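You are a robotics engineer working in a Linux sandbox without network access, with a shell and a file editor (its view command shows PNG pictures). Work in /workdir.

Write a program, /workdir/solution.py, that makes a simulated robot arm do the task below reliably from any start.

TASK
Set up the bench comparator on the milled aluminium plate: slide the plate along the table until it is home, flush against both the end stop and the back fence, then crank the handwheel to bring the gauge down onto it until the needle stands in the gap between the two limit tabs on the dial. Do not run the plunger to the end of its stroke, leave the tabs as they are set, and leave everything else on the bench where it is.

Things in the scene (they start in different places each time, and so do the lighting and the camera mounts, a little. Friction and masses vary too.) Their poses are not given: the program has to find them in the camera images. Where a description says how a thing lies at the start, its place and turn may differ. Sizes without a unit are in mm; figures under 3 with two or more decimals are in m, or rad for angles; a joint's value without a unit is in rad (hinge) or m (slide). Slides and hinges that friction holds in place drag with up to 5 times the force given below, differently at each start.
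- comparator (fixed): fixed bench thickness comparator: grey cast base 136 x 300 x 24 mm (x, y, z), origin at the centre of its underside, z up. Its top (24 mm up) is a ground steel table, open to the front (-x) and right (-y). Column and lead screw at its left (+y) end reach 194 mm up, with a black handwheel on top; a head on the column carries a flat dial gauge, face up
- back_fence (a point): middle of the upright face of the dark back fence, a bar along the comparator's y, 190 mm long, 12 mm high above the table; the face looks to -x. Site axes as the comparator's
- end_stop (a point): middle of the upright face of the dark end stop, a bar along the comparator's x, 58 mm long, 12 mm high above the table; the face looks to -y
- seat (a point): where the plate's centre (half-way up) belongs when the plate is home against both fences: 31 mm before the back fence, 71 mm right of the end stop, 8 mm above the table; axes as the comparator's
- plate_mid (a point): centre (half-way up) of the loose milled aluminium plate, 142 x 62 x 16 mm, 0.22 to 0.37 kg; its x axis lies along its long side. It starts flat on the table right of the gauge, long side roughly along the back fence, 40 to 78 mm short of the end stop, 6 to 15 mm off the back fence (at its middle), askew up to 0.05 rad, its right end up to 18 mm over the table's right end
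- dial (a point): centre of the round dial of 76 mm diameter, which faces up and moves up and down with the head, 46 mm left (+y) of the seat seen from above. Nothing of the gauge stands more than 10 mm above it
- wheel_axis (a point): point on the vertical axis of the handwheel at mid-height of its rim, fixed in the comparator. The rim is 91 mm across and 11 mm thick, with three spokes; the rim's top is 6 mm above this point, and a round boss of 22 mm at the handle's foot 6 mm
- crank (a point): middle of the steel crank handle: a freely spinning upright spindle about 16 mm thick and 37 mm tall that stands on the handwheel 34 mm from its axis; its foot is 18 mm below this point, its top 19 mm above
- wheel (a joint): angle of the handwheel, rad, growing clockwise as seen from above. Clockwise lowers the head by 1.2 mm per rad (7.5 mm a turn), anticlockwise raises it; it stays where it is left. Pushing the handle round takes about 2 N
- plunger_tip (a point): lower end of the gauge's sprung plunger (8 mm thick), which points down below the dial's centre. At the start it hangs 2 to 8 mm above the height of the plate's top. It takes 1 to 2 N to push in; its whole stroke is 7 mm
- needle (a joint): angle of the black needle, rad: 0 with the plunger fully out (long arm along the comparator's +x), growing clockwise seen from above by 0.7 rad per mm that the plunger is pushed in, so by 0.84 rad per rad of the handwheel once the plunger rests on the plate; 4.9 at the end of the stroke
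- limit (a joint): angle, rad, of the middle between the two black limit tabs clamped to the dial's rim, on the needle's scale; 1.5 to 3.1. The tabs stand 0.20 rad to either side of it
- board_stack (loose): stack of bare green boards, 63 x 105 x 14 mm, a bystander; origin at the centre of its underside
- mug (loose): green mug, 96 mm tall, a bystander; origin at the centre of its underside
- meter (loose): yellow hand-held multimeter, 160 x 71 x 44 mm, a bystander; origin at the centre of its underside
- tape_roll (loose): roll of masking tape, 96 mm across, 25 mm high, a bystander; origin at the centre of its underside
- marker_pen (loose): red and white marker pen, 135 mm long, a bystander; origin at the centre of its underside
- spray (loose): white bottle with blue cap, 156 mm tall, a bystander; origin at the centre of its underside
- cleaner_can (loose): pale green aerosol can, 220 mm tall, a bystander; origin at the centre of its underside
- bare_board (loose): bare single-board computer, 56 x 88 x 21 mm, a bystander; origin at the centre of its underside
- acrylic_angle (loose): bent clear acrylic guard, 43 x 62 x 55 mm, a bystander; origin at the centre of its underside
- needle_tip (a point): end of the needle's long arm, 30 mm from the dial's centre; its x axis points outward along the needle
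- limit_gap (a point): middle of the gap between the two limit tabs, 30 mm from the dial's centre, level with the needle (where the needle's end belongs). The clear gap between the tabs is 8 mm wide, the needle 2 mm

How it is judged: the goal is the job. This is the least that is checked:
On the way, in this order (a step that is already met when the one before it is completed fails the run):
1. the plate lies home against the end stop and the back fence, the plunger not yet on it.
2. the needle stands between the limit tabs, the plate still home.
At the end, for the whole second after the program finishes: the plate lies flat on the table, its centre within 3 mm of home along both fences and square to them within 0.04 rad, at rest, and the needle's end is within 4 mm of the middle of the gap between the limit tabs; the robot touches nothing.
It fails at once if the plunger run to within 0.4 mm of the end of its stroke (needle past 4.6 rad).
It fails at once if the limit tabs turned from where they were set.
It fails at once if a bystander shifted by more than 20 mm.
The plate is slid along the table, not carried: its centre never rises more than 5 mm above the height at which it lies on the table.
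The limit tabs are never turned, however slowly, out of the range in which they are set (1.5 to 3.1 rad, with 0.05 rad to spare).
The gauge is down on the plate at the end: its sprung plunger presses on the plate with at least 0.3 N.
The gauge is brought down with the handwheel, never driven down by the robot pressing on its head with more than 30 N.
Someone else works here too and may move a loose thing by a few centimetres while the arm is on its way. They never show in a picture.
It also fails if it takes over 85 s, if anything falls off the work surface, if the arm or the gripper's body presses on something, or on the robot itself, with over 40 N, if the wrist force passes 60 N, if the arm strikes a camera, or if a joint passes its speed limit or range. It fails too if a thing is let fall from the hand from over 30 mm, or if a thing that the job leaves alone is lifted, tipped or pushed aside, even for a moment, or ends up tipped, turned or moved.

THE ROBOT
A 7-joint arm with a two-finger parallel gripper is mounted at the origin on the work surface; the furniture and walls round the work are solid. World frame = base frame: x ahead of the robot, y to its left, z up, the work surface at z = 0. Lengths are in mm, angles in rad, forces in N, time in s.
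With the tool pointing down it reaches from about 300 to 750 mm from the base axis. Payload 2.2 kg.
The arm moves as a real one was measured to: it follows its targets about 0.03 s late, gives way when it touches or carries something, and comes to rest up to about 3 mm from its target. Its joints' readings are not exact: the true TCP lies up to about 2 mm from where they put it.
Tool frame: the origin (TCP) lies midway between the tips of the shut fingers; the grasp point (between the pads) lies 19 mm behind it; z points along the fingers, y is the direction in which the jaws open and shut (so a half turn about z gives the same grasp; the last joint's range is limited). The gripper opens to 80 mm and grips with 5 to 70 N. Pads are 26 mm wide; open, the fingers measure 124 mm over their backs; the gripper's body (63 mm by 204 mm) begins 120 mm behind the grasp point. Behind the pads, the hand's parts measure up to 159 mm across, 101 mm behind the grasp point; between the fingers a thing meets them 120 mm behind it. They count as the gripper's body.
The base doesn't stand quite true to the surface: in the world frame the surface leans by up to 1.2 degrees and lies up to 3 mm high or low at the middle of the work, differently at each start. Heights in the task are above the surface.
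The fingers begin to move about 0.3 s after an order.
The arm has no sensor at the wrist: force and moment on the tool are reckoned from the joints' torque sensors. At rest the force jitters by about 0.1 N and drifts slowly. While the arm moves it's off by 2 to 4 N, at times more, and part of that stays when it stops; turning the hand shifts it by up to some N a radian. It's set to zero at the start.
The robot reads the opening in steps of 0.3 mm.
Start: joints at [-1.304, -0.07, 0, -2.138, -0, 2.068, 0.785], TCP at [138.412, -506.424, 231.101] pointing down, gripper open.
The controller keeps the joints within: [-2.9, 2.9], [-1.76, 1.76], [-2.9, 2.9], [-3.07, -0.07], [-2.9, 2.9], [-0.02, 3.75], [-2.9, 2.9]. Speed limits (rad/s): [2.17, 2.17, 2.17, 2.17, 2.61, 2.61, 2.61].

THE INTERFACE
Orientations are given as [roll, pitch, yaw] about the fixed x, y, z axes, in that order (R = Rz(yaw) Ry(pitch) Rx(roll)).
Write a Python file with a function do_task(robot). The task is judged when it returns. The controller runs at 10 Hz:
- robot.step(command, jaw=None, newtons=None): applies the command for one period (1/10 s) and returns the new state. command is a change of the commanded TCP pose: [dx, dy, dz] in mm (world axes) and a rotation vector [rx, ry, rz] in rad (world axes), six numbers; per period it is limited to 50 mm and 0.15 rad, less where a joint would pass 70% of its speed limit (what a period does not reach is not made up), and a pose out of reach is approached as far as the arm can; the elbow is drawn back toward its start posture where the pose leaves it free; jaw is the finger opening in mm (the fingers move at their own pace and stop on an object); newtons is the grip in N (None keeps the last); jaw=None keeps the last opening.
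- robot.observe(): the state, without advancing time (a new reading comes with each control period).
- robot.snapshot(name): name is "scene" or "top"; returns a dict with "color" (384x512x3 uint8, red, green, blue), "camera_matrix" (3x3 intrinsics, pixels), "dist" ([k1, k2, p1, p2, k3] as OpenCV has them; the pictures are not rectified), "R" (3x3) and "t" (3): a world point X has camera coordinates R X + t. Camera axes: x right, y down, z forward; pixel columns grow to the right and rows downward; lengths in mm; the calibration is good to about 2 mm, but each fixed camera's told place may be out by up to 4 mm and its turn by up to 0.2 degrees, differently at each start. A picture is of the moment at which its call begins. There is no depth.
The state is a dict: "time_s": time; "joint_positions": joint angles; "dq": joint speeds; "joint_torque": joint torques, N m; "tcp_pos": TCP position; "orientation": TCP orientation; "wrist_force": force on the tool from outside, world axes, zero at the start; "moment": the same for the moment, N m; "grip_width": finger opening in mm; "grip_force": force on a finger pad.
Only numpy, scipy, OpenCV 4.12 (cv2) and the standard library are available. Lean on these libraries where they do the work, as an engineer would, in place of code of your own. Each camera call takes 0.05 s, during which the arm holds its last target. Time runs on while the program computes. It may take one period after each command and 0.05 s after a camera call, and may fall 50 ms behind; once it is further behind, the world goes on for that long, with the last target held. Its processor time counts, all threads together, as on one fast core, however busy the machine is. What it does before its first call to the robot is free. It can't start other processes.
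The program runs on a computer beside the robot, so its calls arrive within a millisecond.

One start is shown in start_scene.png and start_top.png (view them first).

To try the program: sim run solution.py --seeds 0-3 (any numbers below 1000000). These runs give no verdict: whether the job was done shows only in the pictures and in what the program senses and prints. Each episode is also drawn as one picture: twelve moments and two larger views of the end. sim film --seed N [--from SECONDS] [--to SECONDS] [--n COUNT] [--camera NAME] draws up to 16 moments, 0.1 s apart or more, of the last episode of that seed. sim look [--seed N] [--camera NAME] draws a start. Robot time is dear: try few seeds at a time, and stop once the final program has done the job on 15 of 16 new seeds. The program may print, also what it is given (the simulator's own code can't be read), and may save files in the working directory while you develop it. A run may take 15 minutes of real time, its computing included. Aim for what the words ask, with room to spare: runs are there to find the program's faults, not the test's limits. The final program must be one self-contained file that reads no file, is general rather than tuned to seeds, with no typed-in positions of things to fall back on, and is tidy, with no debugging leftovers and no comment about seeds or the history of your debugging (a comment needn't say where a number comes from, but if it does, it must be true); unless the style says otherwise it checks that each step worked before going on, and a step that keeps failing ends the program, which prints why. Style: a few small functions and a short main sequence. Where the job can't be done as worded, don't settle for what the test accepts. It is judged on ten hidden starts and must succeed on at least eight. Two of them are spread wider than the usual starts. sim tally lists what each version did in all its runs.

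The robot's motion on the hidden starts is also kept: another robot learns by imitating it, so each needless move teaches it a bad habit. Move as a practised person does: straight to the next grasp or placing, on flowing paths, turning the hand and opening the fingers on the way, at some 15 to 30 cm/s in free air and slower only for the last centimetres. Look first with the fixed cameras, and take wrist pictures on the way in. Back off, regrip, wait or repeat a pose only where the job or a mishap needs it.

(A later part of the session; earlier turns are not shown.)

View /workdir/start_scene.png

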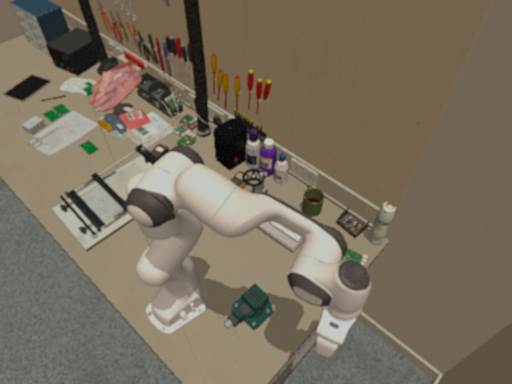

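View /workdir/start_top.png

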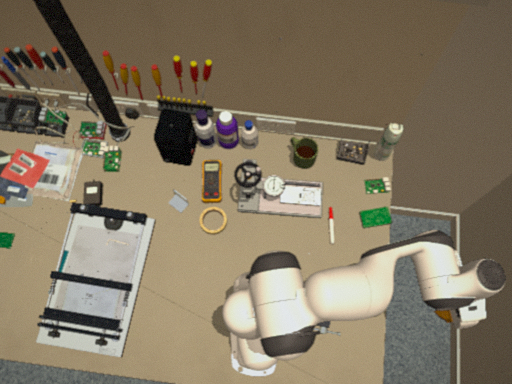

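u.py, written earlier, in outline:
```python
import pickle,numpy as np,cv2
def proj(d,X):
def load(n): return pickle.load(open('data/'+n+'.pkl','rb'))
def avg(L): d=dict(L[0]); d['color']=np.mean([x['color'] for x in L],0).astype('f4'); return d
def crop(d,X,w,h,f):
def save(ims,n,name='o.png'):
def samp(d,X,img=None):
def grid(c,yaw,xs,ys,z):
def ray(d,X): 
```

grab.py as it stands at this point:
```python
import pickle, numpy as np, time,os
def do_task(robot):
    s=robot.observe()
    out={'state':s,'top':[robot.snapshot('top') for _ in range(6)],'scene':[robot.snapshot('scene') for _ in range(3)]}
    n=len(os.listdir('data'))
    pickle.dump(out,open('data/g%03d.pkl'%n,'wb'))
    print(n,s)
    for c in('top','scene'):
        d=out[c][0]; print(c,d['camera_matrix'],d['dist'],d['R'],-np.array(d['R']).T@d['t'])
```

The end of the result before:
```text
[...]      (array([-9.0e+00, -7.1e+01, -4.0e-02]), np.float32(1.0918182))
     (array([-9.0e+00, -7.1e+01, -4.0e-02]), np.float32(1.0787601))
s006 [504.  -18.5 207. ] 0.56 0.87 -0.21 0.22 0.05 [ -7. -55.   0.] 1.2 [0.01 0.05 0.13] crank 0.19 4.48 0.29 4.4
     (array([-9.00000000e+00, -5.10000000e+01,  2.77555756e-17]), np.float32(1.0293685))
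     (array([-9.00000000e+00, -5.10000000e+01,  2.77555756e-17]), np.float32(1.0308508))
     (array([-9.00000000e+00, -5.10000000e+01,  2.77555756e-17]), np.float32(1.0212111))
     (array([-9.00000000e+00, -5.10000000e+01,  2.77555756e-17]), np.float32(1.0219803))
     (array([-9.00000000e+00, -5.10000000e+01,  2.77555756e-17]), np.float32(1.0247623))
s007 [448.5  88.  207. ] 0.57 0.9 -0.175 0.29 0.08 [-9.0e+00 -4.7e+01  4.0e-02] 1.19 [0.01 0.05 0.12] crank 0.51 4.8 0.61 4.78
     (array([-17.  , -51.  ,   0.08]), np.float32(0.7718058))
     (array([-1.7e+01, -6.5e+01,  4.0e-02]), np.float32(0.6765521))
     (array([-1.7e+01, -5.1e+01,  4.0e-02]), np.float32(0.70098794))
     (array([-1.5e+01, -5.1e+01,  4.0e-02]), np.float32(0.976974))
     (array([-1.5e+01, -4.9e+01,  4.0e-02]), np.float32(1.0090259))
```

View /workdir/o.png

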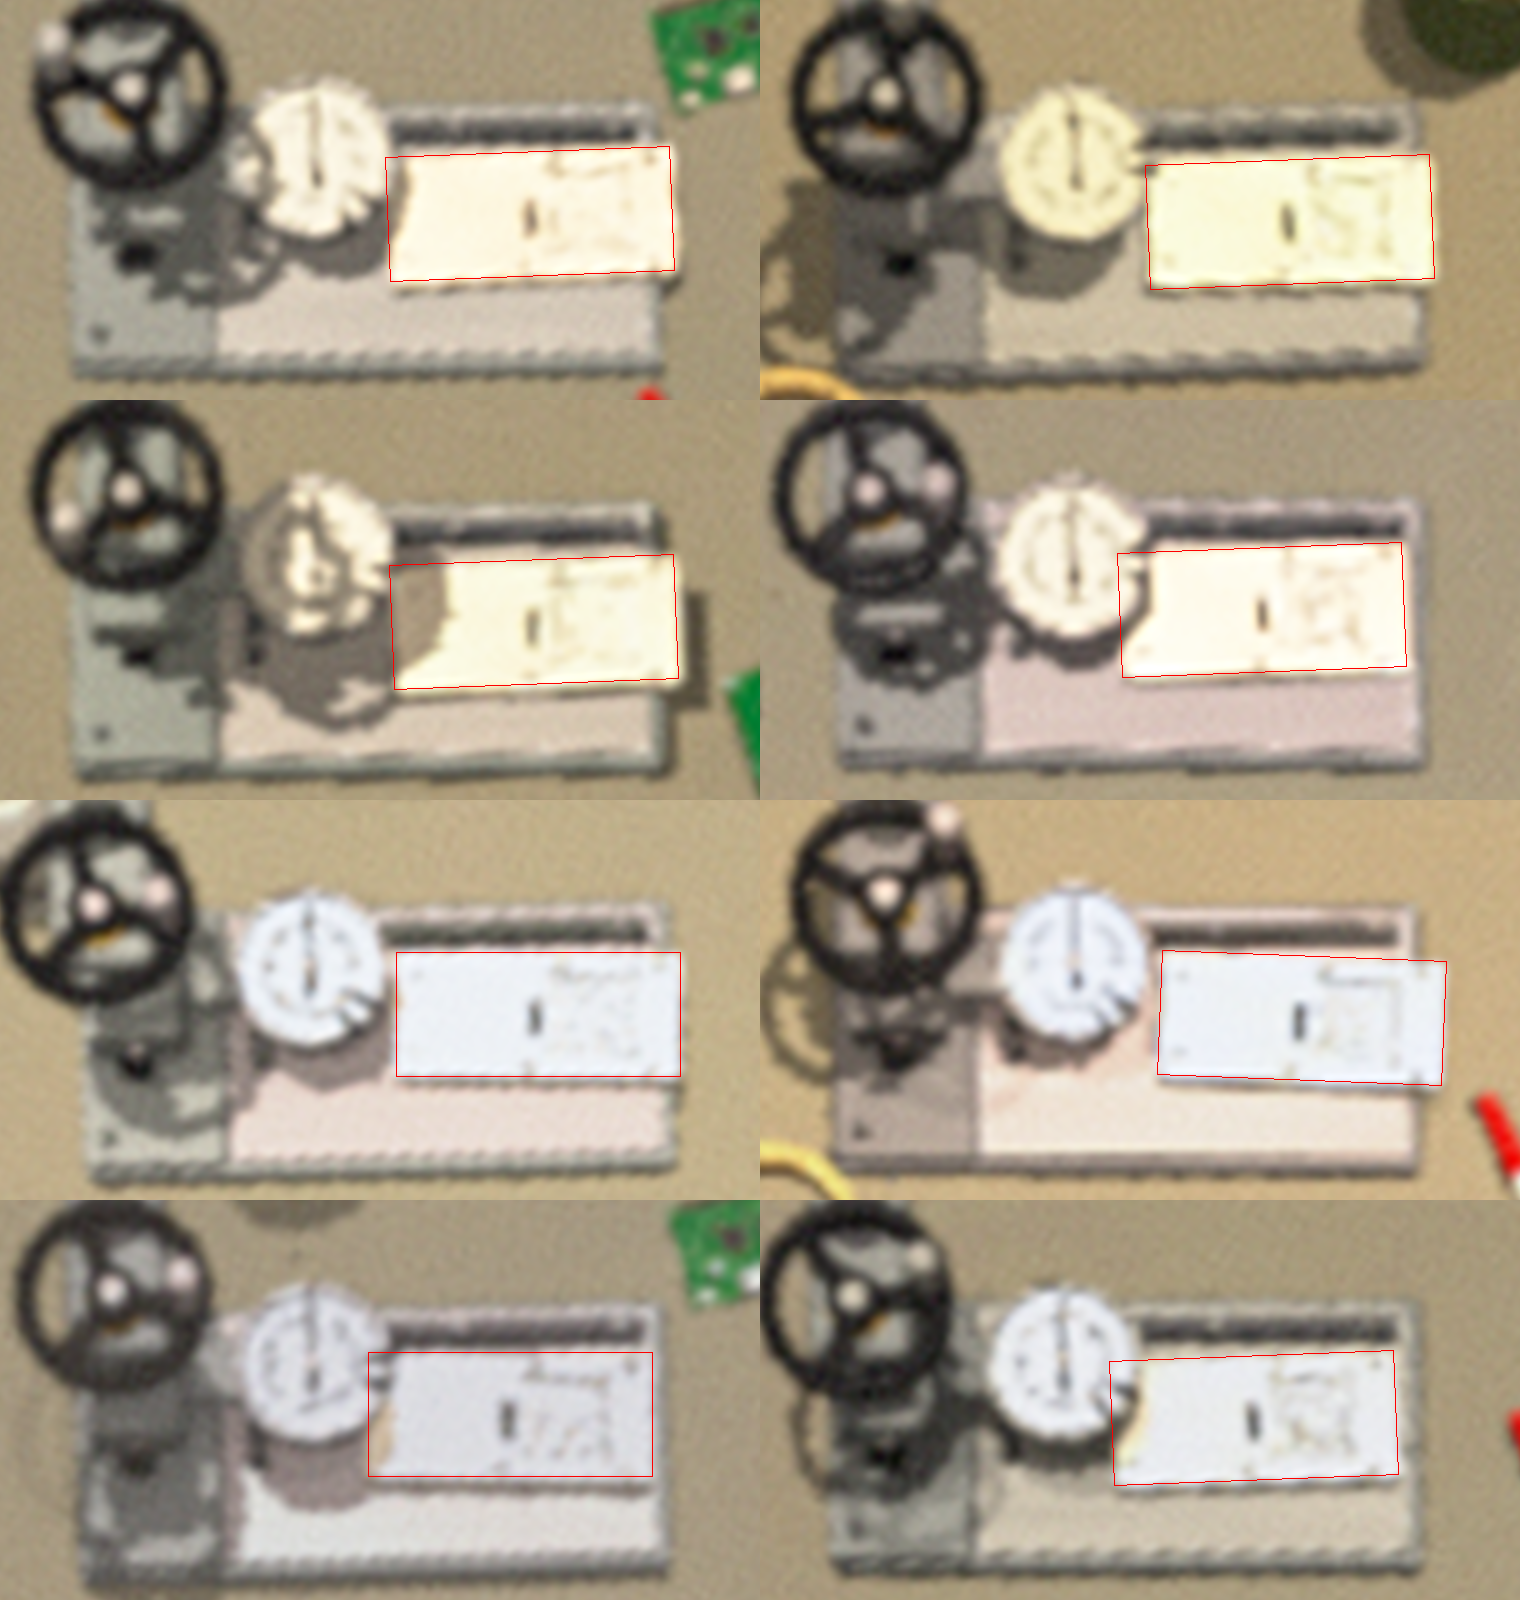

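```bash
cd /workdir; cat > solution.py <<'E'
"""Slide the plate home on the bench comparator, then crank the gauge down to its limit tabs.

Lengths in mm, angles in rad, forces in N. Bench coordinates have the comparator's axes and
their origin on the work surface under the seat.
"""
import cv2
import numpy as np
from scipy.interpolate import BPoly

# The comparator, in bench coordinates.
TABLE_Z, PLATE_Z = 24.0, 40.0
WHEEL = np.array([-13.0, 127.0, 207.0])
DIAL = np.array([0.0, 46.0, 88.0])
CRANK_RADIUS = 34.0
HEAD_PER_RAD, NEEDLE_PER_RAD = 1.2, 0.84

# The open hand sits askew round the plate's front right corner, one finger on each side.
PUSH_TURN, PUSH_JAW = 0.52, 66.0
PUSH_TCP = np.array([-26.0, -49.0, 0.0])  # from the plate's centre, both fingers touching
UP = np.array([0.0, 0.0, 1.0])


class Failure(Exception):
    """A step of the job did not work."""


def heading(angle):
    return np.stack([np.cos(angle), np.sin(angle), np.zeros_like(angle)], -1)


def grid(*ranges):
    return np.stack(np.meshgrid(*ranges, indexing="ij"), -1).astype(float)


def peak(scores):
    return np.unravel_index(scores.argmax(), scores.shape)


class Bench:
    """The comparator's frame, set by the handwheel's centre and the comparator's yaw."""

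    def __init__(self, wheel, yaw):
        self.yaw = yaw
        self.axes = cv2.Rodrigues(yaw * UP)[0]
        self.origin = wheel - self.axes @ WHEEL

    def world(self, points):
        return self.origin + points @ self.axes.T

    def local(self, points):
        return (points - self.origin) @ self.axes


class Picture:
    """A camera picture whose log brightness can be read at world points."""

    def __init__(self, shot):
        self.shot = shot
        self.grey = np.log(shot["color"].mean(2, dtype=np.float32) + 10)

    def at(self, points):
        shot, matrix = self.shot, self.shot["camera_matrix"]
        rays = points.reshape(-1, points.shape[-2], 3) @ shot["R"].T + shot["t"]
        xy = rays[..., :2] / rays[..., 2:]
        xy *= 1 + shot["dist"][0] * (xy ** 2).sum(-1, keepdims=True)
        pixels = (xy * np.diag(matrix)[:2] + matrix[:2, 2]).astype(np.float32)
        return cv2.remap(self.grey, pixels, None, cv2.INTER_CUBIC).reshape(points.shape[:-1])


def find_bench(picture):
    """Find the black handwheel, then the yaw that lines up the fence and the base's front edge."""
    plane = grid(np.arange(250, 800, 3), np.arange(-400, 400, 3), WHEEL[2])[:, :, 0]
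    ring = abs(3 * np.hypot(*np.mgrid[-17:18, -17:18]) - 40.5) > 5
    match = cv2.matchTemplate(picture.at(plane), ring.astype(np.float32), cv2.TM_CCOEFF_NORMED)
    near = np.arange(-4, 4.1, 0.5)
    centres = plane[17:, 17:][peak(match)] + grid(near, near, 0).reshape(-1, 1, 3)
    out = heading(np.linspace(0, 2 * np.pi, 60, endpoint=False))
    rim = np.tanh(2 * (picture.at(centres + 50 * out) - picture.at(centres + 41 * out))).mean(1)
    wheel = centres[rim.argmax(), 0]

    strips = (grid(np.arange(-100, -68, 1.5), np.arange(-125, 155, 8), TABLE_Z)[:, :, 0],
              grid(np.arange(27, 60, 1.5), np.arange(-115, -10, 4), TABLE_Z + 8)[:, :, 0])

    def sharpness(bench):
        return sum((np.diff(picture.at(bench.world(s)).mean(1)) ** 2).sum() for s in strips)

    return max((Bench(wheel, yaw) for yaw in np.arange(-0.8, 0.8, 0.005)), key=sharpness)


def find_crank(picture, bench):
    """World bearing of the handle: that of the dark spoke on which a bright spindle stands."""
    wheel = bench.world(WHEEL)
    spokes = np.arange(0, 2 * np.pi, np.pi / 180).reshape(3, -1)
    shade = picture.at(wheel + np.arange(14, 34, 3)[:, None] * heading(spokes[..., None]))
    spokes = spokes[:, shade.mean((0, 2)).argmin()]
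    spindles = wheel + CRANK_RADIUS * heading(spokes[:, None]) + np.outer(range(18, 43, 4), UP)
    print('crank', np.sort(picture.at(spindles))[:, :3].mean(1))
    return spokes[np.sort(picture.at(spindles))[:, :3].mean(1).argmax()]


def find_plate(picture, bench):
    """Centre of the bright plate, from its front, right and back edges and its dark middle slot."""
    view = grid(np.arange(-90, 51, 2), np.arange(-200, 101, 2), PLATE_Z)[:, :, 0]
    image = picture.at(bench.world(view))
    rise_x, rise_y = (np.tanh(6 * (np.roll(image, -2, a) - np.roll(image, 2, a))) for a in (0, 1))
    slot = np.tanh(6 * (np.minimum(np.roll(image, 3, 1), np.roll(image, -3, 1)) - image))
    along_x, along_y = cv2.blur(rise_x, (61, 1)), cv2.blur(rise_y, (1, 27))
    score = (np.roll(along_x, 15, 0) - np.roll(along_x, -15, 0) + np.roll(along_y, 35, 1)
             + cv2.blur(slot, (1, 7)))[20:-20, 40:-40]
    print('plate', view[20:, 40:][peak(score)], score.max())
    return view[20:, 40:][peak(score)] * [1, 1, 0]


class Gauge:
    """Pools pictures of the dial to tell at what wheel turn the needle reaches the gap."""

    ANGLES = np.arange(0, 4.9, 0.035)
    CENTRES = grid(np.arange(-6, 6.1), np.arange(-5, 5.1), 0).reshape(-1, 3)
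    TOUCHES = np.arange(0.5, 9, 0.02)

    def __init__(self, bench):
        self.bench = bench
        self.touch_votes = self.gap_votes = 0

    def add(self, picture, turned):
        span = np.arange(-50, 51)
        view = DIAL + grid(span, span, -HEAD_PER_RAD * turned)[:, :, 0]
        image = picture.at(self.bench.world(view))

        def line(angles, radii, side):
            along = heading(-angles[:, None]) * np.array(radii)[:, None]
            across = side * heading(np.pi / 2 - angles[:, None])
            mid, left, right = (
                cv2.remap(image, (self.CENTRES[:, None, 1::-1] + 50 + p.reshape(-1, 3)[:, 1::-1]).astype(np.float32),
                          None, cv2.INTER_LINEAR) for p in (along, along + across, along - across))
            return np.tanh(5 * (np.minimum(left, right) - mid)).reshape(-1, len(angles), len(radii)).mean(2)

        needle = line(self.ANGLES, [-10, -7, 5, 9, 13, 17, 21, 25, 29], 4.5)
        tab = [line(self.ANGLES + s, [26, 29, 32, 35], 5.5) for s in (-0.2, 0.2)]
        expected = NEEDLE_PER_RAD * (turned - self.TOUCHES)
        self.touch_votes += needle[:, np.clip(np.round(expected / 0.035), 0, len(self.ANGLES) - 1).astype(int)]
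        self.gap_votes += np.minimum(*tab) * (abs(self.ANGLES - 2.3) < 0.9)

    def goal(self):
        c = (self.touch_votes.max(1) + self.gap_votes.max(1)).argmax()
        touch = self.TOUCHES[len(self.TOUCHES) - 1 - self.touch_votes[c, ::-1].argmax()]
        self.info = self.CENTRES[c], touch, self.ANGLES[self.gap_votes[c].argmax()]
        return touch + self.ANGLES[self.gap_votes[c].argmax()] / NEEDLE_PER_RAD


class Arm:
    """Moves the downward-pointing hand in bench coordinates."""

    def __init__(self, robot, bench):
        self.robot, self.bench = robot, bench
        self.read(robot.observe())
        self.target, self.yaw = self.pos, self.state["orientation"][2] - bench.yaw

    def read(self, state):
        self.state = state
        self.pos = self.bench.local(state["tcp_pos"])
        self.force = state["wrist_force"] @ self.bench.axes

    def step(self, target, turn=0.0, **grip):
        self.read(self.robot.step([*self.bench.axes @ (target - self.target), 0, 0, turn], **grip))
        self.target, self.yaw = target, self.yaw + turn

    def glide(self, *points, speed=250.0, yaw=None, **grip):
        """Follow the Bezier curve through the control points, easing in and out."""
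        curve = BPoly(np.array([self.target, *points])[:, None], [0, 1])(np.linspace(0, 1, 100))
        arc = np.r_[0, np.linalg.norm(np.diff(curve, axis=0), axis=1).cumsum()]
        count = int(10 * arc[-1] / speed) + 4
        pace = np.sin(np.pi / 2 * np.minimum(1, np.minimum(np.arange(count) + 1, count - np.arange(count)) / 5))
        turn = 0.0 if yaw is None else yaw - self.yaw
        for share, done in zip(pace / pace.sum(), pace.cumsum() / pace.sum()):
            self.step(np.array([np.interp(done * arc[-1], arc, c) for c in curve.T]), share * turn, **grip)


def push_home(robot, arm, plate):
    bench = arm.bench
    hover = plate + PUSH_TCP + [-12, -14, PLATE_Z + 20]
    arm.glide(arm.target * [0.4, 0.4, 1] + hover * [0.6, 0.6, 0], hover + 130 * UP, hover, yaw=PUSH_TURN, jaw=PUSH_JAW)
    plate = find_plate(Picture(robot.snapshot("scene")), bench)
    zero = arm.force
    landing = plate + PUSH_TCP + [-12, -14, TABLE_Z + 10]
    arm.glide(landing)
    while arm.force[2] - zero[2] < 6 and arm.pos[2] > 10:
        arm.step(arm.target - 2 * UP)
    table = arm.pos[2]
    arm.step(arm.target * [1, 1, 0] + (table + 4) * UP)
    for _ in range(60):
        load = (zero - arm.force)[:2]
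        rate = np.clip(([8, 15] - load) * 0.3, -2, [3, 4])
        arm.step(arm.target + [*rate, 0])
        if load[0] > 6 and load[1] > 13:
            break
    print('home', arm.pos, table)
    return arm.pos * [1, 1, 0] - PUSH_TCP + (table - TABLE_Z) * UP


def do_task(robot):
    picture = Picture(robot.snapshot("top"))
    bench = find_bench(picture)
    bearing = find_crank(picture, bench) - bench.yaw
    plate = find_plate(picture, bench)
    gauge = Gauge(bench)
    gauge.add(picture, 0)
    print(bench.origin, bench.yaw, bearing)
    arm = Arm(robot, bench)
    error = push_home(robot, arm, plate)
    print('error', error)
    axis = WHEEL + error * [0, 0, 1] + 19 * UP
    handle = axis + CRANK_RADIUS * heading(bearing)
    arm.step(arm.target + [-5, -6, 0])
    arm.glide(arm.target + [-10, -20, 200], arm.target * [1, 1, 0] + [0, 0, 340], handle + 110 * UP, handle + 40 * UP, jaw=PUSH_JAW)
    arm.glide(handle, speed=100, jaw=40)
    for _ in range(8):
        arm.step(arm.target, jaw=0, newtons=20)
    turned = 0
    while turned < 11:
        gauge.add(Picture(robot.snapshot("top")), turned)
        left = gauge.goal() - turned
        print(round(turned, 2), gauge.info)
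        if left < 0.02:
            break
        turned += min(0.25, left)
        arm.step(axis + CRANK_RADIUS * heading(bearing - turned))
    for _ in range(6):
        arm.step(arm.target, jaw=40)
    arm.glide(arm.target + 60 * UP)
E
cat > dev.py <<'E'
import pickle, numpy as np, os
exec(open('solution.py').read().replace('def do_task','def real_task'))
EXTRA=True
class Tap:
    def __init__(s,r): s.r=r; s.log=[]; s.cmd=np.zeros(6); s.n=0
    def observe(s): return s.r.observe()
    def step(s,c,**k):
        st=s.r.step(c,**k); s.cmd=s.cmd+c; s.log.append(('step',st,s.cmd,k)); return st
    def snapshot(s,n):
        d=s.r.snapshot(n); s.log.append((n,d,s.r.observe())); s.n+=1
        if EXTRA and n=='top' and s.n>2 and s.n%3==0: s.log.append(('xscene',s.r.snapshot('scene'),s.r.observe()))
        return d
def do_task(robot):
    t=Tap(robot); s0=robot.observe()
    try: real_task(t)
    finally:
        end={c:[robot.snapshot(c) for _ in range(3)] for c in('top','scene')}
        n=len(os.listdir('data')); print('LOG',n)
        pickle.dump(dict(s0=s0,log=t.log,end=end),open('data/r%03d.pkl'%n,'wb'))
E
cat > t2.py <<'E'
from u import *; from solution import *; import time
for n in ['g000','g001','g002','g003','s004','s005','s006','s007']:
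    g=load(n); t=(g['top'] if n[0]=='g' else g['first']['top'])[0]; p=Picture(t)
    t0=time.time();b=find_bench(p);t1=time.time(); print(n,find_crank(p,b));find_plate(p,b);t2=time.time()
    G=Gauge(b);G.add(p,0);G.goal();print(G.info,np.diff([t0,t1,t2,time.time()]).round(3))
    if n[0]=='s':
        for l in g['log'][19::4]:
            if 'scene' in l: find_plate(Picture(l['scene']),b)
E
python3 t2.py
```

```text
crank [4.901661  4.227017  3.8279152]
g000 1.2042771838760873
plate [ -8. -66.  40.] 3.7168984
(array([ 1., -3.,  0.]), np.float64(8.980000000000008), np.float64(2.45)) [0.051 0.003 0.015]
crank [4.3433757 4.520061  4.896852 ]
g001 6.2482787221397
plate [-10. -64.  40.] 3.7908828
(array([ 2., -3.,  0.]), np.float64(8.980000000000008), np.float64(1.54)) [0.048 0.002 0.014]
crank [4.2179995 5.112991  4.851899 ]
g002 2.321287905152458
plate [-12. -66.  40.] 3.5578156
(array([ 2., -4.,  0.]), np.float64(8.980000000000008), np.float64(1.9600000000000002)) [0.047 0.002 0.013]
crank [4.3293743 4.863213  4.884334 ]
g003 4.485496177625427
plate [ -4. -52.  40.] 3.7140167
(array([ 1., -4.,  0.]), np.float64(8.980000000000008), np.float64(1.5750000000000002)) [0.048 0.002 0.012]
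crank [4.5873184 4.954718  4.90776  ]
s004 2.1467549799530254
plate [ -8. -68.  40.] 3.8238041
(array([-1., -5.,  0.]), np.float64(8.980000000000008), np.float64(2.31)) [0.047 0.002 0.012]
plate [ -6. -64.  40.] 3.328461
plate [ -6. -68.  40.] 3.4035985
plate [ -6. -64.  40.] 3.2458508
plate [ -6. -64.  40.] 3.4603553
plate [ -6. -64.  40.] 3.4746304
crank [3.8530657 3.9459002 4.965519 ]
s005 5.410520681182422
plate [ -8. -70.  40.] 3.7832258
(array([ 2., -3.,  0.]), np.float64(8.980000000000008), np.float64(2.4850000000000003)) [0.046 0.002 0.012]
plate [ -8. -70.  40.] 3.5007064
plate [ -8. -70.  40.] 3.4067264
plate [ -8. -68.  40.] 2.853526
plate [ -8. -70.  40.] 3.5764246
plate [ -8. -70.  40.] 3.557882
crank [4.444276 4.795073 4.977004]
s006 4.34586983746588
plate [ -8. -56.  40.] 3.726675
(array([ 0., -4.,  0.]), np.float64(8.980000000000008), np.float64(1.6450000000000002)) [0.045 0.002 0.012]
plate [ -8. -52.  40.] 3.4754825
plate [ -8. -52.  40.] 3.465606
plate [ -8. -52.  40.] 3.4593687
plate [ -8. -52.  40.] 3.4574697
plate [ -8. -52.  40.] 3.4708848
crank [4.01332  4.210676 4.804477]
s007 4.71238898038469
plate [-10. -48.  40.] 3.5166023
(array([ 2., -1.,  0.]), np.float64(8.980000000000008), np.float64(2.205)) [0.045 0.002 0.012]
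plate [-16. -50.  40.] 2.5592675
plate [-16. -66.  40.] 2.3236606
plate [-16. -50.  40.] 2.251952
plate [-16. -50.  40.] 3.2687573
plate [-16. -50.  40.] 3.2977161
```

```bash
cd /workdir; python3 - <<'E'
s=open('solution.py').read()
s=s.replace("[-13.0, 127.0, 207.0]","[-14.5, 130.5, 207.0]")
a=s.index("    def at(self, points):"); b=s.index("def find_bench")
s=s[:a]+'''    def pixels(self, points):
        shot, matrix = self.shot, self.shot["camera_matrix"]
        rays = points @ shot["R"].T + shot["t"]
        xy = rays[..., :2] / rays[..., 2:]
        xy *= 1 + shot["dist"][0] * (xy ** 2).sum(-1, keepdims=True)
        return xy * np.diag(matrix)[:2] + matrix[:2, 2]

    def at(self, points):
        pixels = self.pixels(points).reshape(-1, points.shape[-2], 2).astype(np.float32)
        return cv2.remap(self.grey, pixels, None, cv2.INTER_CUBIC).reshape(points.shape[:-1])


'''+s[b:]
a=s.index("def find_crank"); b=s.index("def find_plate")
s=s[:a]+'''def find_crank(picture, bench):
    """World bearing of the handle: of the three spokes, the one where steel hides the black."""
    wheel = bench.world(WHEEL)
    bearings = np.linspace(0, 2 * np.pi, 360, endpoint=False).reshape(3, -1)
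    spokes = wheel + np.arange(14, 34, 2)[:, None] * heading(bearings[..., None])
    darkest = picture.at(spokes).mean((0, 2)).argmin()
    black = np.vstack([*spokes[:, darkest], *(wheel + 41 * heading(bearings[:, ::4]))])

    def shine(bearing):
        spindle = wheel + CRANK_RADIUS * heading(bearing) + np.outer(range(20, 41, 4), UP)
        distance = cdist(picture.pixels(black), picture.pixels(spindle)).min(1)
        return picture.at(black[distance.argsort()[:5]]).mean()

    print('crank', [shine(b) for b in bearings[:, darkest]])
    return max(bearings[:, darkest], key=shine)


'''+s[b:]
s=s.replace("import BPoly\n","import BPoly\nfrom scipy.spatial.distance import cdist\n")
open('solution.py','w').write(s)
E
python3 t2.py | grep -v plate; sim run dev.py --seeds 5
cat > pl.py <<'E'
from u import *; import sys; from solution import Bench,Picture,find_bench
np.set_printoptions(linewidth=200,suppress=True,precision=1)
g=load('r%03d'%int(sys.argv[1])); b=find_bench(Picture(g['log'][0][1]))
for l in g['log']:
    if l[0]=='step':
        s=l[1]; p=b.local(s['tcp_pos']); c=b.local(g['s0']['tcp_pos']+l[2][:3])
        print('%.2f'%s['time_s'],p,p-c,'F',s['wrist_force']@b.axes,'%.1f %.1f'%(s['grip_width'],s['grip_force']))
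E
python3 pl.py 8
```

```text
crank [np.float32(5.134172), np.float32(3.9033399), np.float32(3.9164028)]
g000 1.1868238913561442
(array([-1.,  1.,  0.]), np.float64(8.980000000000008), np.float64(2.415)) [0.049 0.003 0.015]
crank [np.float32(3.9643407), np.float32(3.8449035), np.float32(4.6281137)]
g001 6.2482787221397
(array([0., 0., 0.]), np.float64(8.980000000000008), np.float64(1.5050000000000001)) [0.048 0.002 0.013]
crank [np.float32(3.884399), np.float32(4.3758116), np.float32(3.8061414)]
g002 2.321287905152458
(array([ 0., -1.,  0.]), np.float64(8.980000000000008), np.float64(1.9250000000000003)) [0.047 0.002 0.013]
crank [np.float32(4.1145372), np.float32(4.041148), np.float32(4.256334)]
g003 4.485496177625427
(array([ 0., -1.,  0.]), np.float64(8.980000000000008), np.float64(1.61)) [0.047 0.002 0.013]
crank [np.float32(4.1688805), np.float32(3.9648807), np.float32(4.2208543)]
s004 4.241150082346221
(array([-2., -1.,  0.]), np.float64(8.980000000000008), np.float64(2.31)) [0.046 0.002 0.015]
crank [np.float32(3.977111), np.float32(3.9524713), np.float32(5.131506)]
s005 5.410520681182422
(array([1., 1., 0.]), np.float64(8.980000000000008), np.float64(2.4850000000000003)) [0.046 0.002 0.012]
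crank [np.float32(4.2237983), np.float32(4.234525), np.float32(4.5440035)]
s006 4.34586983746588
(array([-1.,  0.,  0.]), np.float64(8.980000000000008), np.float64(1.6450000000000002)) [0.045 0.002 0.013]
crank [np.float32(3.7807033), np.float32(3.8945134), np.float32(4.8268366)]
s007 4.71238898038469
(array([0., 3., 0.]), np.float64(8.980000000000008), np.float64(2.1700000000000004)) [0.044 0.002 0.012]
seed 5: ran (20.92 s, 0.07 s of it while the program computed)
  peaks (forces smoothed over 0.04 s; joint_speed as a share of its limit): {'wrist_N': 16.98, 'joint_speed': 0.34}
  printed:
    crank [np.float32(3.977111), np.float32(3.9524713), np.float32(5.131506)]
    plate [ -8. -66.  40.] 3.8016717
    [446.35583946 -38.21561124   0.        ] 0.045000000000000706 5.365520681182421
    plate [-48.  20.  40.] 1.287799
    home [-56.29710815  51.21702388  23.31821886] 19.45984828753189
    error [-30.29710815 100.21702388  -4.54015171]
    0 (array([1., 1., 0.]), np.float64(8.980000000000008), np.float64(2.4850000000000003))
    0.25 (array([1., 1., 0.]), np.float64(8.980000000000008), np.float64(2.4850000000000003))
    0.5 (array([1., 1., 0.]), np.float64(8.980000000000008), np.float64(2.4850000000000003))
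    0.75 (array([0., 0., 0.]), np.float64(8.980000000000008), np.float64(2.4850000000000003))
    1.0 (array([0., 0., 0.]), np.float64(8.980000000000008), np.float64(2.4850000000000003))
    1.25 (array([0., 0., 0.]), np.float64(8.980000000000008), np.float64(2.4850000000000003))
    1.5 (array([0., 0., 0.]), np.float64(8.980000000000008), np.float64(2.4850000000000003))
    1.75 (array([0., 0., 0.]), np.float64(8.980000000000008), np.float64(2.4850000000000003))
    2.0 (array([0., 0., 0.]), np.float64(8.980000000000008), np.float64(2.4850000000000003))
    2.25 (array([0., 0., 0.]), np.float64(8.980000000000008), np.float64(2.4850000000000003))
    2.5 (array([0., 0., 0.]), np.float64(8.980000000000008), np.float64(2.4850000000000003))
    2.75 (array([0., 0., 0.]), np.float64(8.980000000000008), np.float64(2.4850000000000003))
    3.0 (array([0., 0., 0.]), np.float64(8.980000000000008), np.float64(2.4850000000000003))
    3.25 (array([0., 0., 0.]), np.float64(8.980000000000008), np.float64(2.4850000000000003))
    3.5 (array([0., 0., 0.]), np.float64(8.980000000000008), np.float64(2.4850000000000003))
    3.75 (array([0., 0., 0.]), np.float64(8.980000000000008), np.float64(2.4850000000000003))
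    4.0 (array([0., 0., 0.]), np.float64(8.980000000000008), np.float64(2.4850000000000003))
    4.25 (array([0., 0., 0.]), np.float64(8.980000000000008), np.float64(2.4850000000000003))
    4.5 (array([0., 1., 0.]), np.float64(8.980000000000008), np.float64(2.45))
    4.75 (array([0., 1., 0.]), np.float64(8.980000000000008), np.float64(2.45))
    5.0 (array([0., 1., 0.]), np.float64(8.980000000000008), np.float64(2.45))
    5.25 (array([0., 1., 0.]), np.float64(8.980000000000008), np.float64(2.45))
    5.5 (array([0., 1., 0.]), np.float64(8.980000000000008), np.float64(2.45))
    5.75 (array([0., 1., 0.]), np.float64(8.980000000000008), np.float64(2.45))
    6.0 (array([0., 1., 0.]), np.float64(8.980000000000008), np.float64(2.45))
    6.25 (array([0., 1., 0.]), np.float64(8.980000000000008), np.float64(2.45))
    6.5 (array([0., 1., 0.]), np.float64(8.980000000000008), np.float64(2.45))
    6.75 (array([0., 1., 0.]), np.float64(8.980000000000008), np.float64(2.45))
    7.0 (array([0., 1., 0.]), np.float64(8.980000000000008), np.float64(2.45))
    7.25 (array([0., 1., 0.]), np.float64(8.980000000000008), np.float64(2.45))
    7.5 (array([0., 1., 0.]), np.float64(8.980000000000008), np.float64(2.45))
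    7.75 (array([0., 1., 0.]), np.float64(8.980000000000008), np.float64(2.45))
    8.0 (array([0., 1., 0.]), np.float64(8.980000000000008), np.float64(2.45))
    8.25 (array([0., 1., 0.]), np.float64(8.980000000000008), np.float64(2.45))
    8.5 (array([0., 1., 0.]), np.float64(8.980000000000008), np.float64(2.45))
    8.75 (array([0., 1., 0.]), np.float64(8.980000000000008), np.float64(2.45))
    9.0 (array([0., 1., 0.]), np.float64(8.980000000000008), np.float64(2.45))
    9.25 (array([0., 1., 0.]), np.float64(8.980000000000008), np.float64(2.45))
    9.5 (array([0., 1., 0.]), np.float64(8.980000000000008), np.float64(2.45))
    9.75 (array([0., 1., 0.]), np.float64(8.980000000000008), np.float64(2.45))
    10.0 (array([0., 1., 0.]), np.float64(8.980000000000008), np.float64(2.45))
    10.25 (array([0., 1., 0.]), np.float64(8.980000000000008), np.float64(2.45))
    10.5 (array([0., 1., 0.]), np.float64(8.980000000000008), np.float64(2.45))
    10.75 (array([0., 1., 0.]), np.float64(8.980000000000008), np.float64(2.45))
    LOG 8
seed 5 drawn, picture: /workdir/pics/film_9_5.png
1 run
0.23 [-326.7 -451.7  230.4] [-2.7 -4.1 -0.2] F [-0.7 -1.9 -0.6] 80.6 0.0
0.33 [-318.4 -443.2  229.9] [-3.6 -6.1 -0.6] F [ 0.1 -2.   0.2] 80.6 0.0
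0.42 [-305.3 -428.5  230.5] [-3.2 -6.   0.3] F [-0.3 -0.1  0.4] 80.6 0.0
0.53 [-290.6 -411.3  230.9] [-3.3 -5.8  1.2] F [-1.  -0.7  0.1] 74.2 0.0
0.62 [-275.2 -393.2  229.9] [-3.6 -5.7  1.1] F [-0.2 -2.1  0.1] 67.3 0.0
0.72 [-259.4 -375.2  228.5] [-3.4 -5.6  0.8] F [-0.8 -1.2 -0.6] 66.2 0.0
0.82 [-243.8 -357.2  227. ] [-3.5 -5.5  1. ] F [-1.9 -2.4  1.1] 66.0 0.0
0.93 [-228.4 -339.2  225.2] [-3.6 -5.4  1.2] F [-0.3 -2.2  1. ] 66.0 0.0
1.02 [-212.9 -321.3  222.8] [-3.7 -5.3  1.3] F [-0.9 -2.7  0.3] 66.0 0.0
1.12 [-197.4 -303.4  219.8] [-3.8 -5.2  1.3] F [-1.6 -2.1  0.7] 66.0 0.0
1.23 [-182.  -285.6  216.2] [-3.8 -5.2  1.5] F [-2.1 -3.9  0.2] 66.0 0.0
1.32 [-166.7 -267.9  212. ] [-3.9 -5.1  1.7] F [-1.8 -2.5  0.3] 66.0 0.0
1.43 [-151.5 -250.3  206.8] [-4. -5.  2.] F [-1.6 -3.9  0.1] 66.0 0.0
1.52 [-136.7 -232.8  201. ] [-4.3 -4.7  2.6] F [-1.1 -3.7 -0. ] 66.0 0.0
1.62 [-122.5 -215.3  194.3] [-4.8 -4.2  3.7] F [-1.2 -3.6  0.3] 66.0 0.0
1.73 [-108.2 -198.5  185.5] [-4.9 -3.9  4.2] F [-2.4 -3.6  0.9] 66.0 0.0
1.82 [ -94.2 -182.7  174.4] [-4.7 -3.9  4.4] F [-1.7 -4.4 -0.6] 66.0 0.0
1.93 [ -81.  -167.5  161.4] [-4.3 -3.3  5.1] F [-1.6 -4.8  0.8] 66.0 0.0
2.02 [ -69.  -153.1  146. ] [-3.6 -1.9  6.2] F [-2.1 -3.4  0.2] 66.0 0.0
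2.12 [ -59.3 -141.7  127.6] [-3.1 -1.   7.1] F [-1.  -4.8  0.6] 66.0 0.0
2.23 [ -52.4 -133.7  106.7] [-2.3  0.   6.7] F [-2.7 -4.7  2.1] 66.0 0.0
2.33 [ -48.4 -129.2   86.1] [-1.3  1.   4.8] F [-0.5 -5.1 -0.9] 66.0 0.0
2.42 [ -47.  -128.2   69.8] [-0.8  0.9  2.5] F [-1.7 -5.2 -0.6] 66.0 0.0
2.52 [ -46.7 -129.    60.4] [-0.7  0.   0.4] F [-1.8 -6.5  0. ] 66.0 0.0
2.67 [ -47.4 -127.3   58.2] [ 1.5 -4.4  0. ] F [-0.8 -8.   0.4] 66.0 0.0
2.77 [ -52.  -117.7   56.3] [ 2.2 -6.4  1.6] F [-0.3 -6.8  0.3] 66.0 0.0
2.88 [ -59.3 -101.7   51.2] [ 2.3 -6.3  1.4] F [-1.  -6.2  0.3] 66.0 0.0
2.98 [-67.9 -83.1  45.4] [ 2.4 -6.5  1.2] F [-0.  -6.5  0.1] 66.0 0.0
3.08 [-76.4 -65.1  40.3] [ 1.4 -4.5  0.9] F [-2.3 -3.8 -1.7] 66.0 0.0
3.17 [-82.7 -52.   36.6] [ 0.5 -2.9  0.7] F [-1.7 -6.2  0.4] 66.0 0.0
3.27 [-86.3 -44.6  34.3] [-0.3 -1.6  0.3] F [-2.9 -5.2 -0.4] 66.0 0.0
3.38 [-87.1 -42.6  33.2] [-1.1  0.4  1.2] F [-2.1 -5.4 -0.2] 66.0 0.0
3.48 [-87.1 -43.7  32.1] [-1.1 -0.7  2.1] F [-0.9 -6.3 -1.3] 66.0 0.0
3.58 [-87.3 -43.7  29.5] [-1.3 -0.7  1.5] F [-1.3 -5.9  0. ] 66.0 0.0
3.67 [-87.  -43.3  27.3] [-1.  -0.3  1.3] F [-1.1 -5.8 -0.2] 66.0 0.0
3.77 [-86.9 -43.4  25.5] [-0.9 -0.4  1.5] F [-1.7 -6.9 -0.1] 66.0 0.0
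3.88 [-87.  -43.5  23.7] [-1.  -0.5  1.7] F [-1.9 -6.6  1.2] 66.0 0.0
3.98 [-86.9 -43.4  21.6] [-0.9 -0.4  1.6] F [-2.1 -6.3  1.3] 66.0 0.0
4.08 [-86.6 -43.6  19.9] [-0.6 -0.6  1.9] F [-2.6 -5.2  5.5] 66.0 2.4
4.17 [-86.5 -43.6  19.5] [-0.5 -0.6  3.5] F [-3.8 -5.2  8.6] 66.0 3.8
4.28 [-86.  -43.9  20.7] [-0.  -0.9 -2.8] F [-2.6 -5.4  0.9] 66.0 0.7
4.38 [-85.  -42.8  23.9] [-1.1 -3.8  0.4] F [-1.4 -6.9  1.5] 66.0 0.0
4.47 [-82.9 -37.8  24.4] [-1.5 -2.8  0.9] F [-1.  -4.6  0.9] 66.0 0.0
4.58 [-80.5 -33.   24.1] [-1.8 -2.   0.6] F [-1.2 -6.3  1.2] 66.0 0.0
4.67 [-77.6 -29.5  24. ] [-1.5 -2.5  0.6] F [-0.5 -6.1  0.7] 66.0 0.0
4.78 [-74.9 -25.5  24. ] [-1.5 -2.5  0.6] F [-0.7 -6.3  0.1] 66.0 0.0
4.88 [-72.  -21.1  24.1] [-1.4 -2.1  0.6] F [-1.8 -6.1 -0.2] 66.0 0.0
4.97 [-69.5 -17.   24.1] [-1.2 -2.   0.6] F [-1.8 -5.1  0.2] 66.0 0.0
5.08 [-67.2 -13.1  24.1] [-1.3 -2.1  0.6] F [-1.2 -4.9  0.5] 66.0 0.1
5.17 [-65.2  -9.1  24. ] [-1.9 -2.1  0.5] F [-1.9 -6.2  0.9] 66.0 0.3
5.28 [-62.6  -5.   24. ] [-1.6 -2.   0.6] F [-1.2 -6.4  0.6] 66.0 0.2
5.38 [-60.4  -0.8  23.9] [-2.1 -1.8  0.5] F [-2.6 -6.5  0.6] 66.0 1.2
5.47 [-59.9   2.7  23.6] [-3.7 -2.3  0.1] F [-4.4 -8.6  0.1] 66.0 1.9
5.58 [-59.4   6.   23.4] [-4.8 -2.9 -0.1] F [-5.5 -8.7  1. ] 66.0 2.6
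5.67 [-58.9   9.6  23.2] [-5.6 -3.1 -0.2] F [-6.7 -9.   1.1] 66.0 3.1
5.78 [-58.5  13.3  23.1] [-6.1 -3.2 -0.3] F [-7.5 -8.5  2.7] 66.0 3.5
5.88 [-58.2  16.9  23. ] [-6.4 -3.5 -0.4] F [-8.8 -8.1  3.1] 66.0 3.7
5.97 [-57.9  20.7  23. ] [-6.4 -3.7 -0.4] F [-7.3 -8.   2.9] 66.0 3.9
6.08 [-57.9  24.6  22.9] [-7.2 -3.7 -0.5] F [-9.1 -9.5  4.8] 66.0 5.1
6.17 [-58.   28.4  22.9] [-7.5 -3.6 -0.5] F [-11.9  -8.7   6.5] 66.0 6.0
6.28 [-58.   32.   22.9] [-6.8 -3.8 -0.5] F [-11.6  -8.4   6.4] 66.0 6.3
6.38 [-57.9  36.2  23. ] [-6.2 -3.6 -0.4] F [-10.7  -7.9   7.3] 66.0 5.7
6.47 [-57.7  40.9  23.2] [-5.7 -2.8 -0.3] F [-8.2 -6.   5.7] 66.0 4.6
6.58 [-57.1  45.4  23.3] [-5.6 -2.4 -0.2] F [-7.8 -6.4  4.1] 66.0 3.7
6.67 [-56.6  49.1  23.4] [-5.6 -2.6 -0. ] F [ -6.7 -11.    3.8] 66.0 4.9
6.78 [-56.5  49.6  23.5] [-6.5 -5.3 -0. ] F [ -7.3 -13.2   3.2] 66.0 5.0
6.88 [-56.3  50.3  23.4] [-7.1 -7.1 -0.1] F [ -9.1 -16.1   2.9] 66.0 6.5
6.97 [-56.3  50.5  23.4] [-7.2 -8.5 -0.1] F [ -9.8 -17.1   3. ] 66.0 7.1
7.08 [-56.3  50.9  23.3] [-7.2 -9.4 -0.1] F [-10.5 -19.    2.6] 66.0 7.7
7.17 [-56.3  51.1  23.3] [ -7.  -10.   -0.1] F [-10.5 -20.4   2.6] 66.0 8.0
7.28 [-56.3  51.2  23.3] [ -6.8 -10.2  -0.1] F [-10.9 -21.    2.5] 66.0 8.1
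7.38 [-56.8  50.6  23.2] [-2.3 -4.8 -0.3] F [ -5.9 -12.8   2.5] 66.0 5.6
7.47 [-57.2  50.9  25.3] [-2.3 -3.9 -5.5] F [-4.9 -8.2 -3.4] 66.0 2.3
7.58 [-57.5  51.4  34.7] [-2.  -2.1 -9.8] F [-3.6 -7.1 -4. ] 66.0 1.5
7.67 [-56.9  49.9  54.5] [-0.7 -2.1 -9.1] F [-2.6 -6.7 -1.5] 66.0 0.2
7.78 [-56.2  48.4  78.9] [ 0.8 -2.1 -7.1] F [-2.  -4.6 -1.3] 66.0 0.2
7.88 [-55.6  47.8 103.4] [ 1.8 -1.5 -6.3] F [-0.8 -4.7  0.7] 66.0 0.0
7.97 [-56.2  47.  126.6] [ 1.2 -1.7 -6.7] F [-0.3 -5.4 -0.9] 66.0 0.0
8.07 [-56.1  46.5 149.9] [ 1.1 -2.  -7. ] F [-1.4 -4.7  0.5] 66.0 0.0
8.18 [-55.4  47.1 173.6] [ 0.9 -1.9 -6.9] F [-1.  -6.1  0.4] 66.0 0.0
8.28 [-54.1  48.4 197.2] [ 0.5 -1.9 -6.9] F [-1.1 -5.9 -0.2] 66.0 0.0
8.38 [-51.9  50.3 220.5] [ 0.1 -2.3 -7. ] F [-0.6 -7.5 -1.7] 66.0 0.0
8.47 [-48.5  53.6 243.6] [-0.4 -2.5 -6.9] F [-0.3 -5.5 -0.2] 66.0 0.0
8.57 [-43.7  58.4 266.3] [-1.3 -3.1 -6.5] F [-1.3 -5.  -0.6] 66.0 0.0
8.68 [-36.9  65.1 288.1] [-3.6 -4.6 -4.9] F [-1.  -6.3 -0.2] 66.0 0.0
8.78 [-25.3  76.  304.9] [-6.4 -6.4 -1. ] F [-2.9 -6.1  1.5] 66.0 0.0
8.88 [ -9.9  90.9 306.6] [-6.4 -4.8  7.8] F [-0.5 -5.5  3.3] 66.0 0.0
8.97 [  2.  101.4 288.4] [-1.8 -0.2  6.1] F [ 0.7 -4.3  0.9] 66.0 0.0
9.07 [  6.8 103.1 268.7] [ 0.9 -0.2 -0.1] F [ 1.2 -5.  -2.1] 66.0 0.0
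9.18 [  6.3 102.5 260.6] [ 0.1 -1.  -0.8] F [-0.7 -5.9  0.4] 66.0 0.0
9.28 [  5.7 103.2 259.5] [-0.5 -0.3  0.3] F [-0.6 -5.5  1.8] 66.0 0.0
9.38 [  5.3 103.3 257.8] [-0.8 -0.2  3.1] F [-1.6 -6.2  1.8] 66.0 0.0
9.47 [  4.7 102.9 252. ] [-1.4 -0.6  3.4] F [-1.5 -5.7  1. ] 66.0 0.0
9.57 [  4.9 102.9 244.1] [-1.3 -0.6  2.6] F [-1.3 -5.7  0.2] 59.9 0.0
9.68 [  5.2 103.  236.5] [-1.  -0.5  2.2] F [-0.9 -5.2 -0.3] 50.3 0.0
9.78 [  5.2 103.  230.1] [-1.  -0.5  1.9] F [-1.  -5.3  0.5] 41.8 0.0
9.88 [  5.1 102.9 225.2] [-1.  -0.6  1.4] F [-1.4 -5.6  0.3] 40.2 0.0
9.97 [  5.2 103.  222.1] [-0.9 -0.5  0.7] F [-0.4 -5.8 -0.6] 39.9 0.0
10.07 [  5.3 103.  221.4] [-0.8 -0.5 -0.1] F [-0.3 -6.2 -0.4] 39.9 0.0
10.18 [  5.4 103.  221.5] [-0.8 -0.5  0. ] F [-0.1 -6.1 -0.9] 39.9 0.0
10.28 [  5.4 103.  221.5] [-0.8 -0.5  0. ] F [-0.  -5.9 -0.7] 39.9 0.0
10.38 [  5.4 103.  221.5] [-0.8 -0.5  0.1] F [ 0.  -6.1 -0.7] 33.8 0.0
10.47 [  5.4 103.  221.6] [-0.8 -0.5  0.1] F [ 0.  -5.8 -0.5] 24.2 0.0
10.57 [  6.2 101.4 221.8] [ 0.  -2.1  0.3] F [ 2.3 -9.2 -2.4] 14.4 5.5
10.68 [  6.3 101.4 221.7] [ 0.1 -2.1  0.2] F [-0.3 -8.   0.5] 13.6 20.0
10.78 [  6.3 101.4 221.7] [ 0.1 -2.1  0.2] F [-0.5 -8.3  0.3] 13.6 20.0
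10.97 [  4.8 100.4 221.6] [6.  1.2 0.2] F [ 4.2 -5.2 -0.5] 13.6 20.0
11.12 [ -3.6  96.1 221.6] [ 5.7 -0.8  0.1] F [ 2.6 -6.7 -2.4] 13.6 20.0
11.28 [-12.3  94.4 221.5] [ 5.5 -2.3  0. ] F [ 2.6 -7.8 -0.2] 13.6 20.0
11.47 [-19.9  94.7 221.5] [ 6.2 -3.8  0. ] F [ 1.9 -8.2  0.8] 13.6 20.0
11.62 [-28.6  97.2 221.5] [ 5.  -5.2  0.1] F [ 1.  -7.6  0.2] 13.6 20.0
11.78 [-36.2 102.  221.6] [ 3.8 -6.   0.1] F [-1.4 -9.6  0. ] 13.6 20.0
11.97 [-41.5 107.4 221.7] [ 3.3 -7.6  0.2] F [-0.7 -9.7  3.4] 13.6 20.0
12.12 [-46.2 115.6 221.8] [ 1.5 -7.3  0.4] F [ -1.2 -10.3   1.2] 13.6 20.0
12.28 [-48.5 124.7 221.9] [ 0.  -6.7  0.4] F [ -3.5 -10.6   2.6] 13.6 20.0
12.47 [-48.5 131.7 222.1] [-1.3 -8.1  0.6] F [-1.3 -8.9  1.2] 13.6 20.0
12.62 [-46.4 140.7 222.2] [-2.5 -6.9  0.8] F [-1.9 -9.7  2.6] 13.6 20.0
12.78 [-42.3 148.1 222.4] [-3.6 -6.2  0.9] F [-3.9 -7.9  3.2] 13.6 20.0
12.97 [-37.3 153.7 222.5] [-5.1 -5.9  1. ] F [-3.1 -8.2  1.9] 13.6 20.0
13.12 [-29.5 158.9 222.6] [-5.1 -4.1  1.1] F [-3.9 -9.6  1.5] 13.6 20.0
13.28 [-21.3 161.6 222.6] [-5.3 -2.8  1.2] F [-3.4 -9.2  2.3] 13.6 20.0
13.47 [-14.1 162.2 222.7] [-6.6 -1.6  1.2] F [-4.8 -6.9  1.8] 13.6 20.0
13.62 [ -5.5 160.9 222.7] [-6.  -0.1  1.2] F [-4.2 -6.8  3.4] 13.6 20.0
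13.78 [  2.3 157.6 222.6] [-5.2  1.2  1.2] F [-2.9 -4.5  2.3] 13.6 20.0
13.97 [  7.8 153.6 222.6] [-5.5  3.4  1.1] F [-4.7 -3.6  3.3] 13.6 20.0
14.12 [ 13.5 147.1 222.5] [-3.8  4.4  1. ] F [-3.2 -2.5  1.9] 13.6 20.0
14.28 [ 17.3 139.4 222.3] [-2.   5.   0.9] F [-0.7 -2.1  0.7] 13.6 20.0
14.47 [ 19.  132.2 222.2] [-0.2  6.3  0.8] F [-0.8 -2.  -0.1] 13.6 20.0
14.62 [ 18.9 123.1 222. ] [1.8 5.3 0.6] F [ 0.8 -1.5  0.7] 13.6 20.0
14.78 [ 16.3 114.4 221.9] [3.4 4.1 0.4] F [ 0.9 -4.1  1. ] 13.6 20.0
14.97 [ 12.3 107.7 221.8] [5.2 3.5 0.3] F [ 2.5 -4.2  0.6] 13.6 20.0
15.12 [  5.5 101.  221.6] [5.7 1.3 0.2] F [ 2.2 -6.9 -0.9] 13.6 20.0
15.28 [ -2.5  96.6 221.5] [ 5.7 -0.5  0.1] F [ 3.2 -7.1 -0.9] 13.6 20.0
15.47 [ -9.9  94.7 221.5] [ 6.8 -1.9  0. ] F [ 2.5 -8.3  0.1] 13.6 20.0
15.62 [-19.1  94.5 221.5] [ 5.9 -3.7  0. ] F [ 1.1 -7.2  0.4] 13.6 20.0
15.78 [-27.8  96.9 221.5] [ 4.8 -4.9  0. ] F [ 1.7 -8.   0.2] 13.6 20.0
15.97 [-34.4 100.6 221.5] [ 4.8 -6.5  0.1] F [  0.7 -10.    1.6] 13.6 20.0
16.12 [-41.2 107.  221.7] [ 3.1 -7.   0.2] F [ -0.2 -10.2   0.1] 13.6 20.0
16.27 [-45.9 115.  221.8] [ 1.5 -6.9  0.3] F [-1.3 -9.1  1.3] 13.6 20.0
16.48 [-48.1 122.3 221.8] [ 0.4 -7.9  0.4] F [ -1.8 -11.5   4. ] 13.6 20.0
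16.62 [-48.6 131.7 222. ] [-1.1 -7.   0.6] F [-1.  -7.7  1.7] 13.6 20.0
16.77 [-46.7 139.8 222.2] [-2.2 -6.8  0.7] F [ -3.7 -10.9   3.5] 13.6 20.0
16.98 [-43.3 146.7 222.3] [-3.8 -6.8  0.9] F [-3.3 -8.6  2. ] 13.6 20.0
17.12 [-37.6 153.4 222.5] [-4.5 -5.6  1. ] F [-3.9 -8.8  3.4] 13.6 20.0
17.27 [-30.4 158.4 222.6] [-5.  -4.3  1.1] F [-4.1 -7.1  2.1] 13.6 20.0
17.48 [-23.3 161.1 222.6] [-6.2 -3.3  1.2] F [-5.2 -6.8  1.1] 13.6 20.0
17.62 [-14.7 162.3 222.6] [-6.  -1.7  1.2] F [-4.9 -7.4  2.8] 13.6 20.0
17.77 [ -6.3 161.2 222.6] [-5.7 -0.4  1.2] F [-4.5 -6.9  1.6] 13.6 20.0
17.98 [  0.2 158.7 222.6] [-6.5  1.6  1.2] F [-4.  -4.6  1.3] 13.6 20.0
18.12 [  7.3 154.  222.6] [-5.3  3.   1.1] F [-4.5 -3.8  3.1] 13.6 20.0
18.23 [ 11.2 150.3 222.5] [-1.4 -0.8  1. ] F [-3.9 -7.1  4.5] 13.6 20.0
18.32 [ 11.4 150.  222.5] [-1.2 -1.1  1. ] F [-3.2 -6.1  2.9] 13.6 20.0
18.43 [ 11.4 150.  222.5] [-1.2 -1.1  1. ] F [-3.  -6.   3.2] 13.6 20.0
18.52 [ 11.6 150.1 222.4] [-1.  -0.9  0.9] F [-1.2 -5.5  0.7] 19.7 0.0
18.62 [ 11.7 150.4 222.2] [-0.9 -0.6  0.7] F [-1.9 -5.2  0.8] 29.3 0.0
18.73 [ 11.7 150.5 222.2] [-0.9 -0.5  0.7] F [-1.8 -5.4  0.9] 37.8 0.0
18.82 [ 12.6 150.6 223.3] [ 0.  -0.5 -3.6] F [-1.7 -5.9 -0.2] 39.6 0.0
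18.93 [ 13.9 150.8 230.8] [ 1.3 -0.3 -6.5] F [-1.  -5.7  0. ] 39.9 0.0
19.02 [ 13.7 150.8 245.6] [ 1.1 -0.3 -5.9] F [-1.6 -6.4 -0.5] 39.9 0.0
19.12 [ 13.2 150.8 262.1] [ 0.6 -0.3 -3.6] F [-1.2 -5.6  0.3] 39.9 0.0
19.23 [ 12.8 150.7 274.3] [ 0.2 -0.3 -1.7] F [-1.6 -4.8  0.7] 39.9 0.0
19.32 [ 12.9 150.7 280.6] [ 0.3 -0.3 -0.8] F [-0.5 -5.6  0. ] 39.9 0.0
```

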